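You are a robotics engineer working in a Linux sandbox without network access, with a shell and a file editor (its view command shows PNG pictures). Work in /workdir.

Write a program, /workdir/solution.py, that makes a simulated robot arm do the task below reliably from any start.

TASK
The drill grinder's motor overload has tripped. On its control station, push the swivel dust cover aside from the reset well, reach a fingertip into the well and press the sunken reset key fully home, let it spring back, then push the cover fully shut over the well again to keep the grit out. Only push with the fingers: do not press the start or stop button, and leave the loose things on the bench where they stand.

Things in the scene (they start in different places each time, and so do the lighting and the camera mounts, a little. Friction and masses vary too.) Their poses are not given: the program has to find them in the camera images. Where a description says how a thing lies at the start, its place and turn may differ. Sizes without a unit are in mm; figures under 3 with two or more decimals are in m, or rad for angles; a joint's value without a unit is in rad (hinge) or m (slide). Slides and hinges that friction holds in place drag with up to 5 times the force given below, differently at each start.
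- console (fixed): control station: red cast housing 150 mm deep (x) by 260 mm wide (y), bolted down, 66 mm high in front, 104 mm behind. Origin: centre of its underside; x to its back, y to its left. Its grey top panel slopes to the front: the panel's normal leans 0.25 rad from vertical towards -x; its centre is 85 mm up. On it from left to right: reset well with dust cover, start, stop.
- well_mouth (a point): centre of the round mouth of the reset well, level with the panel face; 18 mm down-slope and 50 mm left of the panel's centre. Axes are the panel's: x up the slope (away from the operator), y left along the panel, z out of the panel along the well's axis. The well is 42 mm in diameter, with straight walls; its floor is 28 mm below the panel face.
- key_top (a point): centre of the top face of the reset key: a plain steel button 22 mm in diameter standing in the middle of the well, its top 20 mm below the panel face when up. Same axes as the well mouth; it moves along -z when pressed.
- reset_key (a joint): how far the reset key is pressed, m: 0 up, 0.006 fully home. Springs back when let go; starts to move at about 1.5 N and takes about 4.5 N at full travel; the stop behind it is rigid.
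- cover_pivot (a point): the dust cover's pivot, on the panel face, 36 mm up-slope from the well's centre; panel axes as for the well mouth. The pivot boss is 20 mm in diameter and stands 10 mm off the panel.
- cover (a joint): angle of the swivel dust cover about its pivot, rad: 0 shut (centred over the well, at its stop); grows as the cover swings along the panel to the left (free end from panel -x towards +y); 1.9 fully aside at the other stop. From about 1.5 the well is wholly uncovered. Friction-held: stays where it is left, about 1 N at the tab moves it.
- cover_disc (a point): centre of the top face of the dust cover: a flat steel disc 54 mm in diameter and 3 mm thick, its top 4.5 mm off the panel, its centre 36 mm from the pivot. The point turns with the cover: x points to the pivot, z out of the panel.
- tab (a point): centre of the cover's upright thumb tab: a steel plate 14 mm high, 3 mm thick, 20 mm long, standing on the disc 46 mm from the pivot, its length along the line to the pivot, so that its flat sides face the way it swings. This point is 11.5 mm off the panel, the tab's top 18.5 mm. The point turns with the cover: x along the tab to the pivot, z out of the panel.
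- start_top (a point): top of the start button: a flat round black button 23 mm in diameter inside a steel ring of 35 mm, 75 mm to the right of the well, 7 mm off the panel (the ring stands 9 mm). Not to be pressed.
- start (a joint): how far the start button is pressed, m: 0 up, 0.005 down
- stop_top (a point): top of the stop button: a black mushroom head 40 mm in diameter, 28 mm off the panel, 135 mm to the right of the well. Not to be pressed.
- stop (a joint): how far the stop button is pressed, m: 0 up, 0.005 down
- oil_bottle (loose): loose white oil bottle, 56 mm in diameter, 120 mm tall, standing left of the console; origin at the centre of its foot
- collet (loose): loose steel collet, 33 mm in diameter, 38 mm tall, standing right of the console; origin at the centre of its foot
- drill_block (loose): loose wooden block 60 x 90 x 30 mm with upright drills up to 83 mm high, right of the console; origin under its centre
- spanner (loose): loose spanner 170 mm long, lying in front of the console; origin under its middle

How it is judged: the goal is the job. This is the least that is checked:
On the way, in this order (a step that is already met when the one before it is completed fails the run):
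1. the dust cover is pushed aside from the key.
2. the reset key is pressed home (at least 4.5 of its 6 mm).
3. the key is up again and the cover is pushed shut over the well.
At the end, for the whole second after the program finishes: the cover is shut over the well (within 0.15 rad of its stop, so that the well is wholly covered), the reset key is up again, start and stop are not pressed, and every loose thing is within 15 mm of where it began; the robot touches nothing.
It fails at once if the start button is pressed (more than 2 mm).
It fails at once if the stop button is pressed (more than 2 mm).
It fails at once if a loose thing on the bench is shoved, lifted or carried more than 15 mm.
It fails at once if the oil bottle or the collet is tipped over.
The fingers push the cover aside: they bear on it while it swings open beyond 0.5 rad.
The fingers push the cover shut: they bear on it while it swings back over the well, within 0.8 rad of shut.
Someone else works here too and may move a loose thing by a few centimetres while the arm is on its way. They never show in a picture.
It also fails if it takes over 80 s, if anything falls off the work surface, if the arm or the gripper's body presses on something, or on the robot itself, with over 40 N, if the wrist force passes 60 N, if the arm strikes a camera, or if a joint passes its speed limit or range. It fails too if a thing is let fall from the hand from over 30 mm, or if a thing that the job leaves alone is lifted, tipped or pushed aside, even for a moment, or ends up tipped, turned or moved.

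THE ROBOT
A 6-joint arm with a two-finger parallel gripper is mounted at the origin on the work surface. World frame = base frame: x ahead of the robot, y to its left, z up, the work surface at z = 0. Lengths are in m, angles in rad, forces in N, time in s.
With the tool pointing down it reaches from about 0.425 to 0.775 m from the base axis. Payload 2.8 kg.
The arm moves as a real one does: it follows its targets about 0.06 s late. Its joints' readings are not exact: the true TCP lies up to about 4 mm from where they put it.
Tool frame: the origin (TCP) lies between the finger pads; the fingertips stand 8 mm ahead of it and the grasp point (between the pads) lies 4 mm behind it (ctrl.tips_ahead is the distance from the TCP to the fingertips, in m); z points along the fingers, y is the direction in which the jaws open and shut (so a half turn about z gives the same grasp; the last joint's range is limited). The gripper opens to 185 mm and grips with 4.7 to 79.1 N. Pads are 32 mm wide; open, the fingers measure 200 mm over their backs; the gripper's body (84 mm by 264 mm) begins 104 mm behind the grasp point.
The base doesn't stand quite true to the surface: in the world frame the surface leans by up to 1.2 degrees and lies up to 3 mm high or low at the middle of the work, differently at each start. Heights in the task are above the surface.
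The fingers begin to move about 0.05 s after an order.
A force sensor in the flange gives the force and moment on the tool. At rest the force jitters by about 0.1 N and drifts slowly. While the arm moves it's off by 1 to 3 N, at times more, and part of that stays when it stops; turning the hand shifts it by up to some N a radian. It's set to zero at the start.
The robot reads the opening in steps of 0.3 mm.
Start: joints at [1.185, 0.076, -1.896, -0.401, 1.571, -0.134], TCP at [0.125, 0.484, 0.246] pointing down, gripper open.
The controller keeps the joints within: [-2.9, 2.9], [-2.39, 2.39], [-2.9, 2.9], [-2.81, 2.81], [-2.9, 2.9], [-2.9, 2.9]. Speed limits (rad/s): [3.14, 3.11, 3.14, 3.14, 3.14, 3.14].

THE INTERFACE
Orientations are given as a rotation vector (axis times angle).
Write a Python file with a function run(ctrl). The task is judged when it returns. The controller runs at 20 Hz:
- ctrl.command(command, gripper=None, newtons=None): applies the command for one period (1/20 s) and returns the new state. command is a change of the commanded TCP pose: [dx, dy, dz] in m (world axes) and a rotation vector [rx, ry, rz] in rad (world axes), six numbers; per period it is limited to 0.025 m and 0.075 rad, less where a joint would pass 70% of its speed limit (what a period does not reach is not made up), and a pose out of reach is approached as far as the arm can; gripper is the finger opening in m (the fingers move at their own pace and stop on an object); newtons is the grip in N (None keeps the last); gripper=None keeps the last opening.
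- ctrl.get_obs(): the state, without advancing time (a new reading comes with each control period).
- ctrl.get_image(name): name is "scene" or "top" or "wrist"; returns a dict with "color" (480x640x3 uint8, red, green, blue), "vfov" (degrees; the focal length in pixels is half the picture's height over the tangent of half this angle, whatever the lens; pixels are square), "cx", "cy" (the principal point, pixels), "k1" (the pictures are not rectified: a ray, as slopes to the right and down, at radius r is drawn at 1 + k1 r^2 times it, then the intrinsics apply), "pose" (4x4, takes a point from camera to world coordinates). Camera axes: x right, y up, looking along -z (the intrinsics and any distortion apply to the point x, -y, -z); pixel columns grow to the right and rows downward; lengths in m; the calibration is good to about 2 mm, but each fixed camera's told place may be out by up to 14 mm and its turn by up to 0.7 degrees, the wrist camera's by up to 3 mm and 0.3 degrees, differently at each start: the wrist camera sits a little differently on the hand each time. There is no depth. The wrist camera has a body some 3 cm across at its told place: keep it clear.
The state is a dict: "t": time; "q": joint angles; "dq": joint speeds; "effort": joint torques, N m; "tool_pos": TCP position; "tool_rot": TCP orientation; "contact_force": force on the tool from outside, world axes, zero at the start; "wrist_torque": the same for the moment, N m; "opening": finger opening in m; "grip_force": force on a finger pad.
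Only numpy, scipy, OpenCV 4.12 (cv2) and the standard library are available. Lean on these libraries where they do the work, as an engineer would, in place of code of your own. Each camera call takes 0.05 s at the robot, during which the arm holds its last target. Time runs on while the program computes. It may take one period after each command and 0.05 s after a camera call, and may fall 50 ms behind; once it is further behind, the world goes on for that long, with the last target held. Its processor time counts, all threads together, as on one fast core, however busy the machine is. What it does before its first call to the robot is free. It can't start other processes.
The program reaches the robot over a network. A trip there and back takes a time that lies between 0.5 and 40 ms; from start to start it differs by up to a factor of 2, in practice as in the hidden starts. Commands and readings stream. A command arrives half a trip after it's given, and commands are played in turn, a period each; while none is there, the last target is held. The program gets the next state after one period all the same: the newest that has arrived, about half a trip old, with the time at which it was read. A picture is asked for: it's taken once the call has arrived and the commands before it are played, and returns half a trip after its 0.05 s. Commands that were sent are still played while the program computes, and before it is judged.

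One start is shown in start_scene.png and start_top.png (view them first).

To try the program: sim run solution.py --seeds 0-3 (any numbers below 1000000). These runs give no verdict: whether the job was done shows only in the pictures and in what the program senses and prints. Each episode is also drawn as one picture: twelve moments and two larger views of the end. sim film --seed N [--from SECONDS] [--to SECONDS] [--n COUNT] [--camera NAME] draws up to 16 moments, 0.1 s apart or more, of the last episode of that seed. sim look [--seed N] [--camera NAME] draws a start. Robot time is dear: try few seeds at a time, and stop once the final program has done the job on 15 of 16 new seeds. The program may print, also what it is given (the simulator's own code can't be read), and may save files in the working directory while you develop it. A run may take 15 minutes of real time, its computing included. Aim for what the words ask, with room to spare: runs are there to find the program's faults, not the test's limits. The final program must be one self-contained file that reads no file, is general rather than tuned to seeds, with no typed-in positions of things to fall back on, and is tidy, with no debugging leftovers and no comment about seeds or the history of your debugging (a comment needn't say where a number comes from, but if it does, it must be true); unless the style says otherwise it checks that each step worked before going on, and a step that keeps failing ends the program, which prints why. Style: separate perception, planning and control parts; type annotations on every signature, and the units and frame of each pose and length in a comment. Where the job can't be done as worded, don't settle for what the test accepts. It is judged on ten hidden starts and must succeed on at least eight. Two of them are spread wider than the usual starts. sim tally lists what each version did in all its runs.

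View /workdir/start_scene.png

View /workdir/start_top.png

```bash
cd /workdir; ls -la; sim --help; sim run --help; sim film --help; sim look --help; python3 -V; nproc
```

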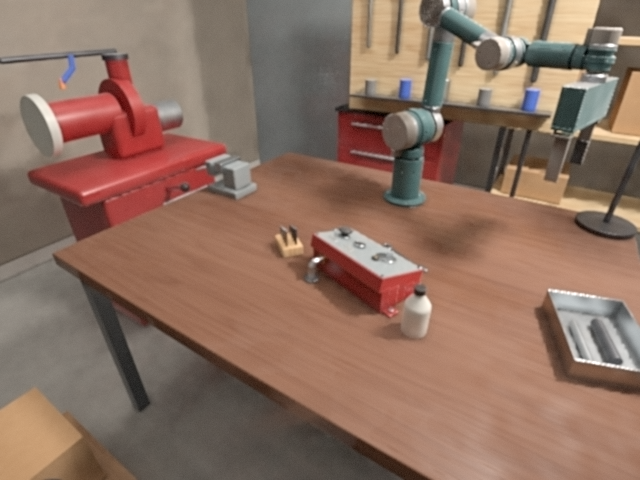

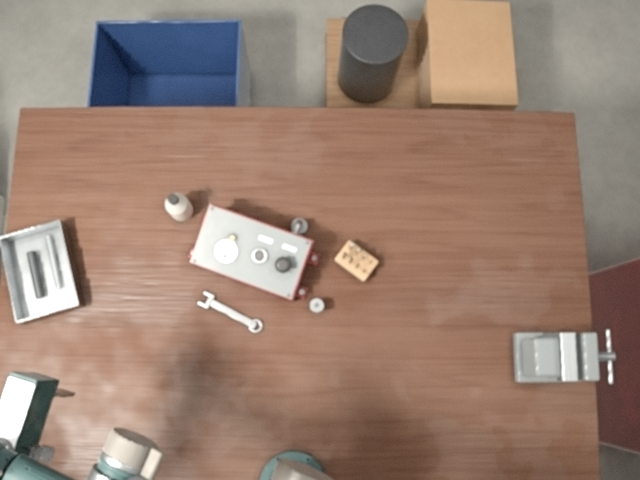

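```text
total 752
drwxr-xr-x  3 agent agent   4096 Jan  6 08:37 .
drwxr-xr-x 23 root  root    4096 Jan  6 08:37 ..
drwxr-xr-x  2 agent agent   4096 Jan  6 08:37 pics
-rw-r--r--  1 agent agent 395110 Jan  1  1970 start_scene.png
-rw-r--r--  1 agent agent 357528 Jan  1  1970 start_top.png
usage: sim [-h] {run,look,film,tally} ...

positional arguments:
  {run,look,film,tally}

options:
  -h, --help            show this help message and exit
usage: sim run [-h] [--seeds SEEDS] [--film] program

positional arguments:
  program

options:
  -h, --help     show this help message and exit
  --seeds SEEDS
  --film
usage: sim film [-h] [--seed SEED] [--from START] [--to STOP] [--n N]
                [--camera CAMERA]

options:
  -h, --help       show this help message and exit
  --seed SEED
  --from START
  --to STOP
  --n N
  --camera CAMERA
usage: sim look [-h] [--seed SEED] [--camera CAMERA]

options:
  -h, --help       show this help message and exit
  --seed SEED
  --camera CAMERA
Python 3.13.15
4
```

```bash
cd /workdir; for s in 1 2 3 4 5 6; do sim look --seed $s --camera top; done; sim look --seed 1 --camera wrist; ls pics; python3 -c "import cv2,scipy,numpy;print(cv2.__version__,scipy.__version__,numpy.__version__)"; pip list 2>/dev/null
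```

```text
picture: /workdir/pics/look_1.png
picture: /workdir/pics/look_2.png
picture: /workdir/pics/look_3.png
picture: /workdir/pics/look_4.png
picture: /workdir/pics/look_5.png
picture: /workdir/pics/look_6.png
picture: /workdir/pics/look_7.png
look_1.png
look_2.png
look_3.png
look_4.png
look_5.png
look_6.png
look_7.png
4.12.0 1.16.1 2.3.5
```

```bash
cd /workdir; python3 -c "
import cv2,numpy as np
I=[cv2.imread(f'pics/look_{i}.png') for i in range(1,8)]
print([i.shape for i in I])
cv2.imwrite('m.png',np.vstack([np.hstack(I[:3]),np.hstack(I[3:6])]))"
```

View /workdir/m.png

View /workdir/pics/look_7.png

```text
[(480, 640, 3), (480, 640, 3), (480, 640, 3), (480, 640, 3), (480, 640, 3), (480, 640, 3), (480, 640, 3)]
```

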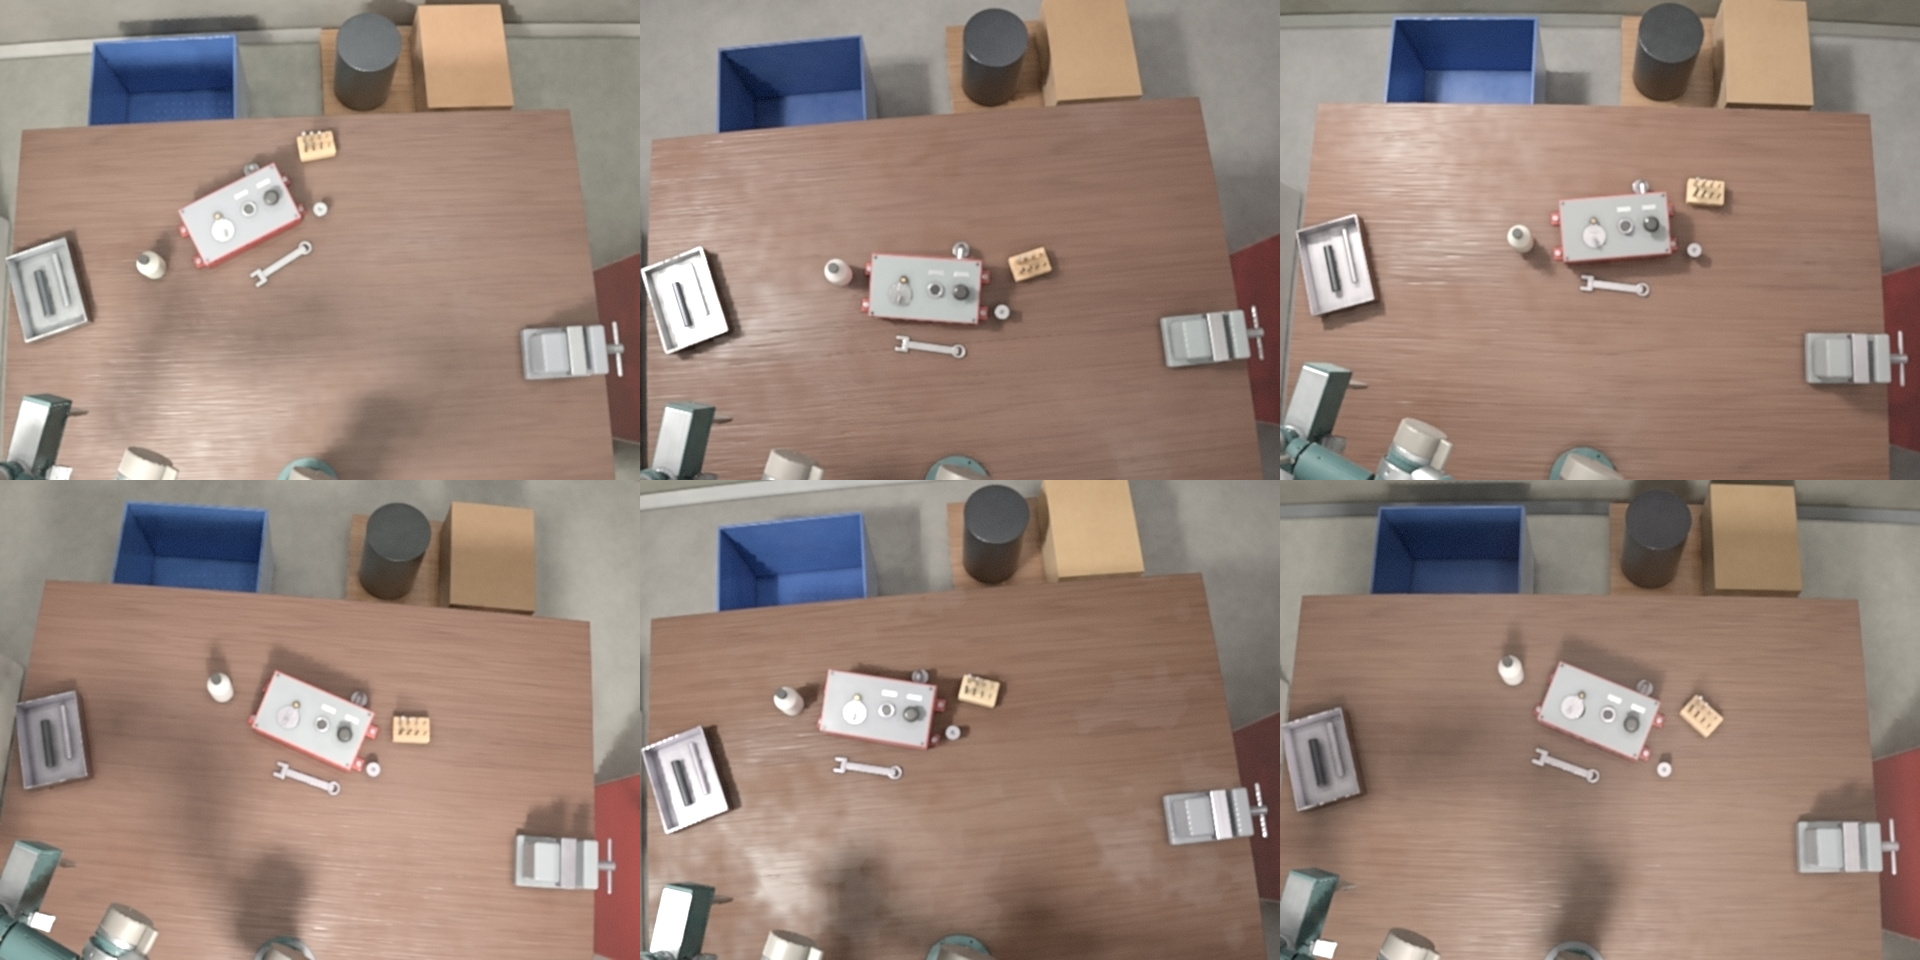

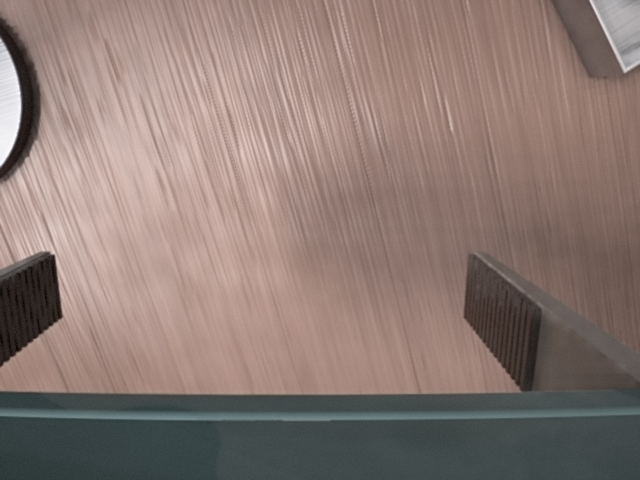

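```bash
cd /workdir; mkdir -p data; cat > e0.py <<'E'
import numpy as np, pickle, cv2
from scipy.spatial.transform import Rotation as R
def run(ctrl):
    np.set_printoptions(precision=4,suppress=True)
    o=ctrl.get_obs(); print(o, ctrl.tips_ahead, [a for a in dir(ctrl) if a[0]!='_'])
    D={n:ctrl.get_image(n) for n in('top','scene','wrist')}
    for n,d in D.items(): print(n,{k:v for k,v in d.items() if k!='color'})
    T=np.eye(4);T[:3,:3]=R.from_rotvec(o['tool_rot']).as_matrix();T[:3,3]=o['tool_pos']
    print(T);print(np.linalg.inv(T)@D['wrist']['pose'])
    for i in range(50):
        o=ctrl.command([0]*6,gripper=0.0,newtons=20)
        if i%5==0: print(o['t'],o['opening'],o['grip_force'],o['contact_force'])
    D['closed']=ctrl.get_image('wrist');D['scene2']=ctrl.get_image('scene')
    pickle.dump(D,open('/workdir/data/e0.pkl','wb'))
    cv2.imwrite('/workdir/m.png',np.hstack([D['closed']['color'],D['scene2']['color']])[...,::-1])
E
sim run e0.py --seeds 1
```

View /workdir/m.png

```text
seed 1: ran (4.21 s)
  peaks (forces smoothed over 0.04 s; joint_speed as a share of its limit): {'wrist_N': 0.03, 'joint_speed': 0.0}
  printed:
    {'t': 0.0, 'q': array([ 1.185 ,  0.0768, -1.8965, -0.4005,  1.5708, -0.134 ]), 'dq': array([-0.0005,  0.0004, -0.0019,  0.0011,  0.0028,  0.0023]), 'effort': array([ -0.3445, -20.4162,  18.1538,  -5.4257,  -0.0077,   0.0172]), 'tool_pos': array([0.1244, 0.4838, 0.2457]), 'tool_rot': array([ 2.482 ,  1.9243, -0.0026]), 'contact_force': array([0., 0., 0.]), 'wrist_torque': array([0.0065, 0.0043, 0.0024]), 'grip_force': 0.0, 'opening': 0.18450699999999998} 0.008 ['MotionError', 'command', 'get_image', 'get_obs', 'tips_ahead']
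    top {'vfov': 43.4380679274316, 'cx': 311.02114047995116, 'cy': 241.9221953586965, 'k1': -0.09994233924935725, 'pose': array([[-0.0367,  0.9807, -0.1919,  0.2996],
           [-0.9992, -0.0385, -0.0056, -0.0178],
           [-0.0129,  0.1916,  0.9814,  1.4925],
           [ 0.    ,  0.    ,  0.    ,  1.    ]])}
    scene {'vfov': 65.95764521831617, 'cx': 316.7634519877533, 'cy': 241.04017301601834, 'k1': -0.040312442492403774, 'pose': array([[-0.5196, -0.4172,  0.7456,  1.2836],
           [ 0.8543, -0.2716,  0.4433,  0.4071],
           [ 0.0176,  0.8673,  0.4975,  0.544 ],
           [ 0.    ,  0.    ,  0.    ,  1.    ]])}
    wrist {'vfov': 52.35304089181919, 'cx': 310.28687880745844, 'cy': 230.03911568459822, 'k1': -0.05849936274306673, 'pose': array([[ 0.9687,  0.2424,  0.0542,  0.162 ],
           [-0.2484,  0.9454,  0.211 ,  0.5468],
           [-0.0001, -0.2178,  0.976 ,  0.4466],
           [ 0.    ,  0.    ,  0.    ,  1.    ]])}
    [[ 0.2491  0.9685 -0.0007  0.1244]
     [ 0.9685 -0.2491 -0.0018  0.4838]
     [-0.0019 -0.0003 -1.      0.2457]
     [ 0.      0.      0.      1.    ]]
    [[ 0.0007  0.9764  0.2159  0.07  ]
     [ 1.     -0.0007 -0.0003  0.0207]
     [-0.0002  0.2159 -0.9764 -0.201 ]
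     [ 0.      0.      0.      1.    ]]
    0.275 0.18450699999999998 0.0 [-0.128  -0.1163 -0.3472]
    0.525 0.151965 0.0 [ 0.2408 -0.0002 -0.0475]
    0.775 0.10499399999999999 0.0 [-0.0342  0.0379 -0.2541]
    1.025 0.058023 0.0 [-0.185   0.0334 -0.2137]
    1.275 0.011052 0.0 [-0.0211 -0.0131  0.0872]
    1.525 0.000307 0.0 [ 0.1527  0.0065 -0.011 ]
    1.775 0.000307 0.0 [0.0159 0.1772 0.0511]
    2.025 0.000307 0.0 [-0.0638 -0.0497  0.0263]
    2.275 0.000307 0.0 [0.0725 0.004  0.0851]
    2.525 0.000307 0.0 [ 0.1788 -0.0139 -0.1084]
seed 1 drawn, picture: /workdir/pics/film_1_1.png
1 run
```

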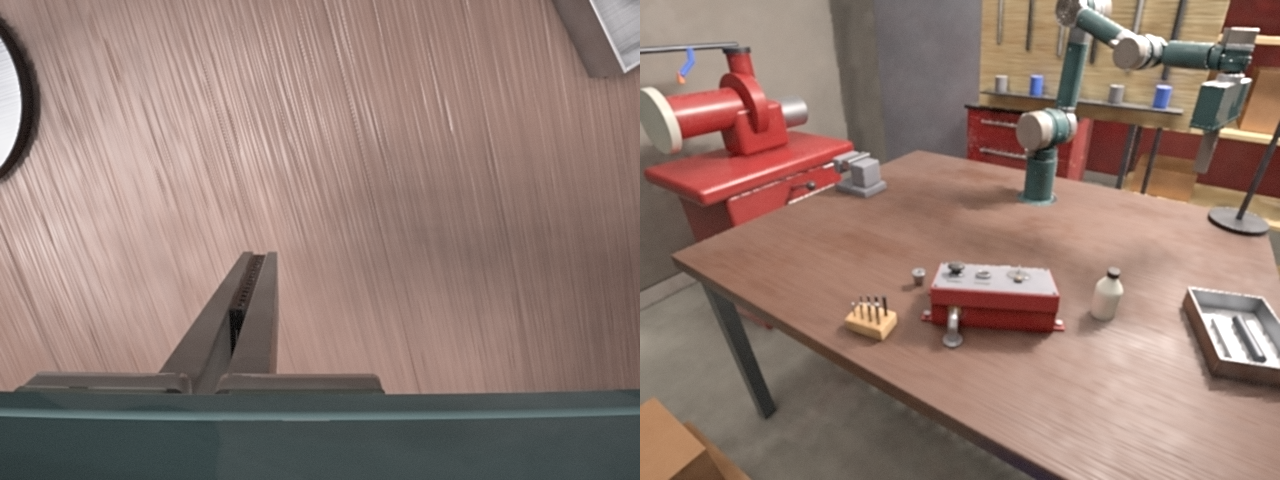

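```bash
cd /workdir; cat > lib0.py <<'E'
import numpy as np, pickle, cv2
from scipy.spatial.transform import Rotation as R
def project(d,P):
    T=d['pose'];c=(P-T[:3,3])@T[:3,:3]
    s=np.stack([c[...,0],-c[...,1]],-1)/-c[...,2:]
    f=240/np.tan(np.radians(d['vfov'])/2)
    return s*(1+d['k1']*(s**2).sum(-1,keepdims=True))*f+[d['cx'],d['cy']]
def coarse(d):
    st=0.004
    xs=np.arange(0.2,1.0,st);ys=np.arange(-0.6,0.6,st)
    X,Y=np.meshgrid(xs,ys,indexing='ij')
    uv=project(d,np.stack([X,Y,0*X+0.085],-1)).astype(np.float32)
    im=cv2.remap(cv2.GaussianBlur(d['color'],(0,0),0.7),uv,None,cv2.INTER_LINEAR,borderMode=cv2.BORDER_REPLICATE).astype(np.float32)
    red=np.clip((im[...,0]-im[...,1])/(im[...,0]+im[...,1]+1),0,0.2); lum=np.log(im.mean(-1)+10)
    g=np.arange(-42,43)*st;A,B=np.meshgrid(g,g,indexing='ij')
    best=[]
    for yaw in np.radians(np.arange(-180,180,4)):
        x=A*np.cos(yaw)+B*np.sin(yaw);y=-A*np.sin(yaw)+B*np.cos(yaw)
        e=np.maximum(abs(x)-0.072,abs(y)-0.127)
        ins=e<-0.003;rim=(e>0)&(e<0.008)
        r=np.hypot(x+0.0175,y+0.085)
        k1=(rim/rim.sum()-ins/ins.sum()).astype(np.float32)
        dk=r<0.016;k2=(ins/ins.sum()-dk/dk.sum()).astype(np.float32)
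        s=np.clip(cv2.filter2D(red,-1,k1),0,None)*np.clip(cv2.filter2D(lum,-1,k2),0,0.6)
        i=np.unravel_index(s.argmax(),s.shape);best.append((s[i],xs[i[0]],ys[i[1]],yaw))
    return max(best)
def pose(o):
    T=np.eye(4);T[:3,:3]=R.from_rotvec(o['tool_rot']).as_matrix();T[:3,3]=o['tool_pos'];return T
def move(ctrl,T,v=0.25,w=0.8,log=None):
    for k in range(2):
        S=pose(ctrl.get_obs());dp=T[:3,3]-S[:3,3];dr=R.from_matrix(T[:3,:3]@S[:3,:3].T).as_rotvec()
        if k: print('resid',dp*1e3,dr)
        n=int(max(np.linalg.norm(dp)/v,np.linalg.norm(dr)/w,0.1)*20*1.5)+1
        s=np.diff((1-np.cos(np.linspace(0,np.pi,n+1)))/2)
        for a in s: o=ctrl.command(np.r_[dp,dr]*a)
        for _ in range(6): o=ctrl.command([0]*6)
    return o
def tr(x,y,z,yaw=0):
    T=np.eye(4);T[:3,3]=x,y,z;T[:3,:3]=R.from_euler('z',yaw).as_matrix();return T
DOWN=np.diag([1.,-1,-1,1])
E
cat lib0.py > e1.py; cat >> e1.py <<'E'
def run(ctrl):
    np.set_printoptions(precision=4,suppress=True)
    D={'top':ctrl.get_image('top'),'open':ctrl.get_image('wrist')}
    s,x,y,yaw=coarse(D['top']);print(s,x,y,yaw,ctrl.get_obs()['t'])
    ctrl.command([0]*6,gripper=0.0,newtons=20)
    P=tr(x,y,0.085,yaw);P[:3,:3]=P[:3,:3]@R.from_euler('y',-0.25).as_matrix()
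    W=P@tr(-0.018,0.05,0)
    move(ctrl,tr(0.42,0.3,0.25,0.6)@DOWN)
    V=[]
    for a in [(-0.04,-0.03,0.12),(-0.06,0,0.06),(-0.03,0,0.05),(0,0,0.05),(0,0,0.05,0.8),(0,0,0.05,-0.8)]:
        o=move(ctrl,W@tr(*a)@DOWN);print(o['t'],o['q'],o['contact_force'])
        d=ctrl.get_image('wrist');d['tool']=pose(ctrl.get_obs());V.append(d)
    D['V']=V;D['W']=W
    pickle.dump(D,open('/workdir/data/e1_%d.pkl'%(x*1e4+abs(yaw)*100),'wb'))
E
cat > t0.py <<'E'
from lib0 import *
import time
d=pickle.load(open('data/e0.pkl','rb'))['top']
for i in range(1,7):
    d['color']=cv2.imread(f'pics/look_{i}.png')[...,::-1].copy();t=time.time();print(coarse(d),time.time()-t)
E
python3 t0.py
```

```text
(np.float32(0.033184547), np.float64(0.6600000000000004), np.float64(0.1600000000000007), np.float64(0.5585053606381855)) 0.4058985710144043
(np.float32(0.057479564), np.float64(0.46800000000000025), np.float64(0.056000000000000605), np.float64(-0.06981317007977318)) 0.41579341888427734
(np.float32(0.055712573), np.float64(0.6120000000000003), np.float64(-0.07199999999999951), np.float64(0.06981317007977318)) 0.40938401222229004
(np.float32(0.045155954), np.float64(0.5880000000000003), np.float64(-0.011999999999999456), np.float64(-0.3490658503988659)) 0.4132225513458252
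(np.float32(0.04107736), np.float64(0.6200000000000003), np.float64(0.1600000000000007), np.float64(-0.13962634015954636)) 0.4096806049346924
(np.float32(0.026144741), np.float64(0.6080000000000003), np.float64(-0.02799999999999947), np.float64(-0.3490658503988659)) 0.4154219627380371
```

```bash
cd /workdir; sim run e1.py --seeds 1-2; cat > show.py <<'E'
import sys,pickle,cv2,numpy as np
for k,f in enumerate(sys.argv[1:]):
    I=[d['color'] for d in pickle.load(open(f,'rb'))['V']]
    while len(I)%3: I.append(I[0]*0)
    cv2.imwrite(f'm{k}.png',np.vstack([np.hstack(I[i:i+3]) for i in range(0,len(I),3)])[...,::-1])
E
ls data; python3 show.py data/e1_*
```

View /workdir/m0.png

View /workdir/m1.png

```text
seed 1: ran (16.93 s, 0.42 s of it while the program computed)
  peaks (forces smoothed over 0.04 s; joint_speed as a share of its limit): {'wrist_N': 3.43, 'joint_speed': 0.29}
  printed:
    0.033179928 0.6600000000000004 0.1600000000000007 0.5585053606381855 0.5667
    resid [-0.1716 -0.2221 -0.6605] [-0.0008  0.0015  0.0004]
    resid [0.1924 0.4179 0.7651] [ 0.0007 -0.0014  0.0001]
    5.7667 [ 0.0551  0.354  -2.0296 -1.032   1.6906 -0.4902] [-5.4658 -0.8828 -0.6437]
    resid [-0.3725 -0.8758 -1.505 ] [-0.0015  0.0028 -0.0016]
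    7.1 [ 0.1039  0.4897 -2.1594 -1.3065  1.6786 -0.4423] [-4.6451 -1.0613 -0.7867]
    resid [0.3338 0.8306 2.7514] [ 0.0006 -0.0041  0.0014]
    8.1833 [ 0.1295  0.5436 -2.0513 -1.2541  1.6739 -0.4178] [-4.155  -1.7102 -1.0221]
    resid [ 0.1079 -0.6233 -1.4514] [-0.0006  0.0019 -0.0011]
    9.2667 [ 0.151   0.5796 -1.9401 -1.1752  1.669  -0.3969] [-4.4799 -1.5006 -0.6908]
    resid [0.1674 1.4402 1.606 ] [ 0.0007 -0.0028  0.002 ]
    11.65 [ 0.148   0.5743 -1.9383 -1.1751  1.6704 -1.1972] [-0.3803 -0.4778 -0.3123]
    resid [-0.2202 -1.5475 -1.186 ] [ 0.      0.0022 -0.002 ]
    15.5333 [ 0.1528  0.5778 -1.9398 -1.1766  1.6686  0.4035] [-8.6372  0.7404 -1.7265]
seed 2: ran (16.97 s, 0.42 s of it while the program computed)
  peaks (forces smoothed over 0.04 s; joint_speed as a share of its limit): {'wrist_N': 3.77, 'joint_speed': 0.52}
  printed:
    0.05396836 0.49200000000000027 0.03600000000000059 -0.06981317007977318 0.55
    resid [-0.1585 -0.2207 -0.6846] [-0.0009  0.0016  0.0004]
    resid [-0.5685  0.3097 -0.7465] [ 0.0008  0.0015 -0.0003]
    5.8 [-0.0009 -0.0584 -2.6037 -1.2219  1.5542  0.0672] [-2.6886 -1.2766  0.422 ]
    resid [ 0.7837 -0.1033  0.4512] [-0.0013 -0.0016  0.0002]
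    7.125 [ 0.0891  0.3023 -2.726  -1.7067  1.5306  0.1529] [-2.7923 -1.3045 -0.3156]
    resid [-1.8222 -0.9716 -1.4527] [ 0.0008  0.0049 -0.0012]
    8.1917 [ 0.0718  0.3441 -2.6298 -1.6457  1.5364  0.139 ] [-1.9008 -1.2391  0.0147]
    resid [0.456  0.1949 1.3628] [ 0.0001 -0.0031  0.0003]
    9.2583 [ 0.0639  0.3372 -2.5218 -1.5377  1.5378  0.1299] [-2.6476 -1.0971 -0.6081]
    resid [-0.169   0.0323 -0.8658] [-0.0006  0.0016 -0.    ]
    11.675 [ 0.0653  0.3412 -2.5218 -1.5377  1.5382 -0.6702] [-1.5606 -1.8386  0.3055]
    resid [-0.2747 -0.2477 -0.1116] [ 0.0008 -0.001  -0.0001]
    15.5917 [ 0.0652  0.3382 -2.5192 -1.5359  1.5368  0.9307] [-4.5217  0.1199 -0.2468]
seed 1 drawn, picture: /workdir/pics/film_3_1.png
seed 2 drawn, picture: /workdir/pics/film_3_2.png
2 run
e0.pkl
e1_4926.pkl
e1_6655.pkl
```

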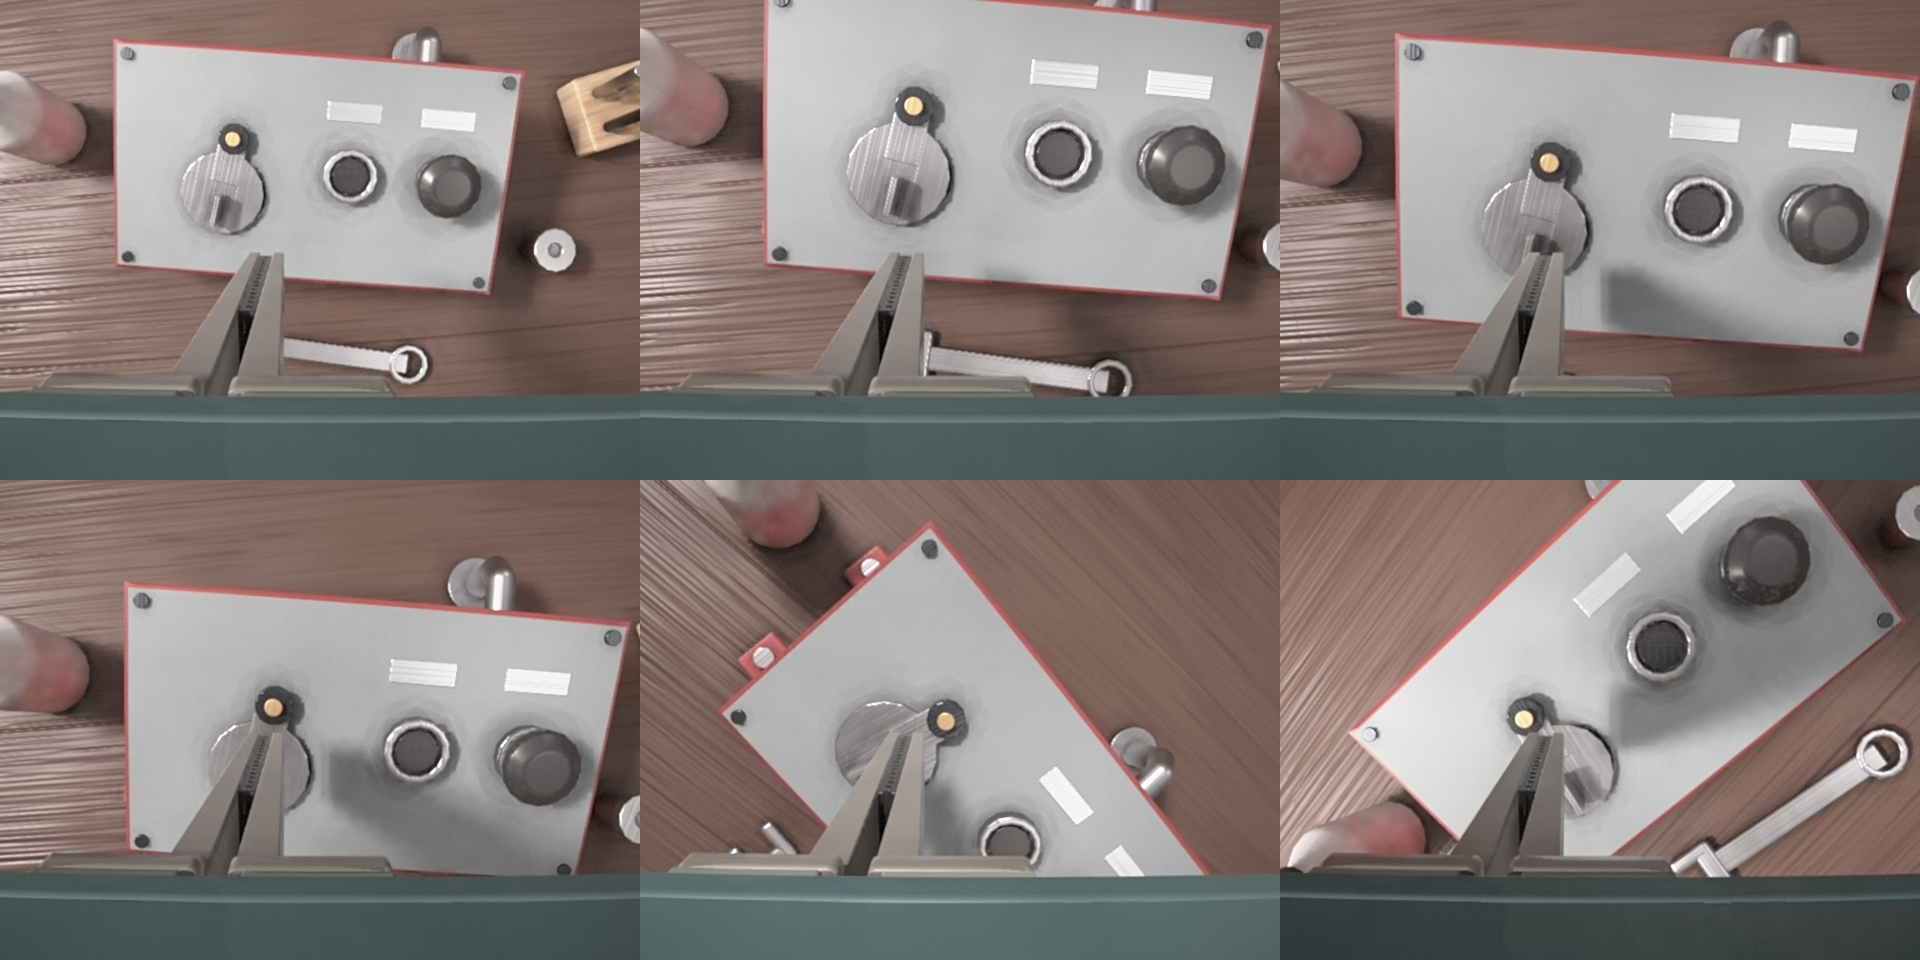

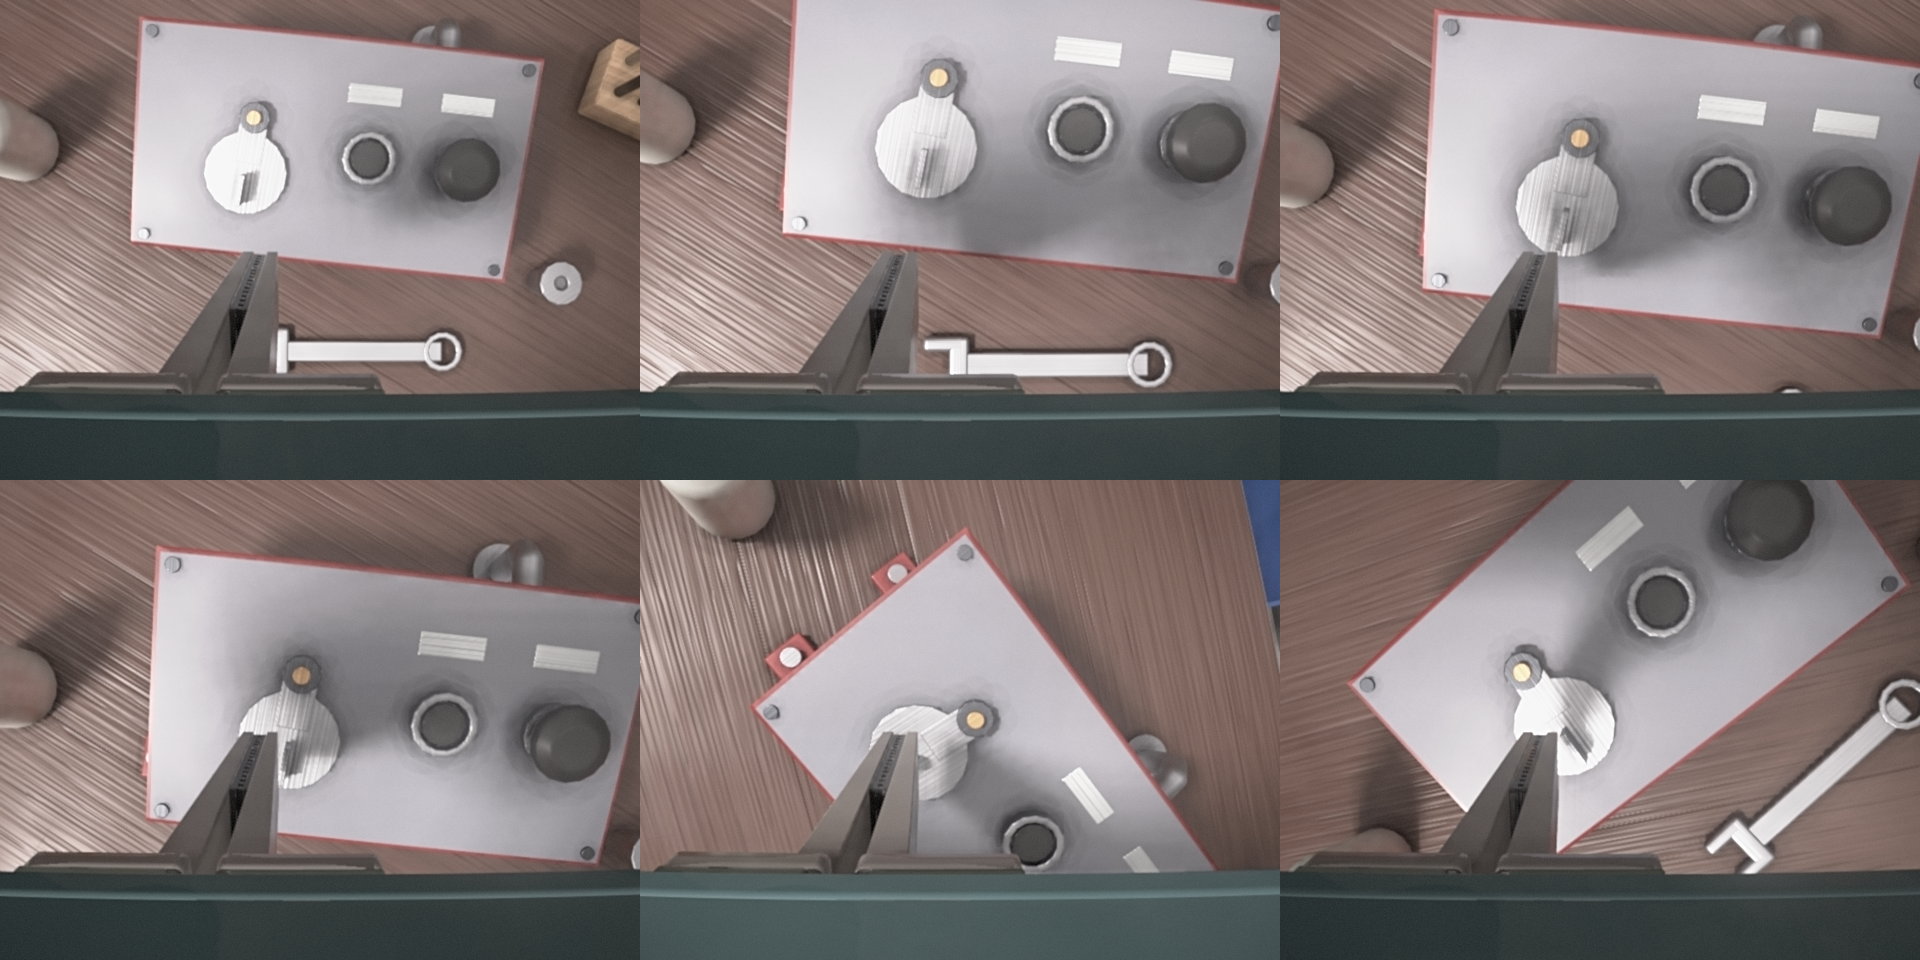

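```bash
cd /workdir; cat > t1.py <<'E'
from lib0 import *
np.set_printoptions(precision=4,suppress=True)
rows=[]
for f in ['data/e1_4926.pkl','data/e1_6655.pkl']:
    D=pickle.load(open(f,'rb'))
    for d in D['V'][:3]: print((np.linalg.inv(d['tool'])@d['pose'])[:3].ravel())
    im=D['V'][1]['color'];im2=D['V'][2]['color']
    rows.append(np.hstack([cv2.resize(im[50:300,180:380],None,fx=3.6,fy=3.6,interpolation=cv2.INTER_CUBIC),cv2.resize(im2[0:125,100:200],None,fx=7.2,fy=7.2,interpolation=cv2.INTER_NEAREST)]))
cv2.imwrite('m.png',np.vstack(rows)[...,::-1])
E
python3 t1.py
```

View /workdir/m.png

View /workdir/pics/film_3_2.png

```text
[ 0.0007  0.9764  0.216   0.07    1.     -0.0007 -0.0003  0.0207 -0.0002
  0.216  -0.9764 -0.201 ]
[ 0.0007  0.9764  0.2161  0.0699  1.     -0.0007 -0.0003  0.0207 -0.0002
  0.2161 -0.9764 -0.201 ]
[ 0.0007  0.9764  0.2159  0.07    1.     -0.0006 -0.0004  0.0207 -0.0002
  0.2159 -0.9764 -0.201 ]
[ 0.0007  0.9763  0.2162  0.0699  1.     -0.0007 -0.0002  0.0207 -0.
  0.2162 -0.9763 -0.2008]
[ 0.0008  0.9765  0.2155  0.07    1.     -0.0007 -0.0005  0.0207 -0.0004
  0.2155 -0.9765 -0.2013]
[ 0.0007  0.9764  0.2159  0.07    1.     -0.0006 -0.0003  0.0207 -0.0002
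  0.2159 -0.9764 -0.201 ]
```

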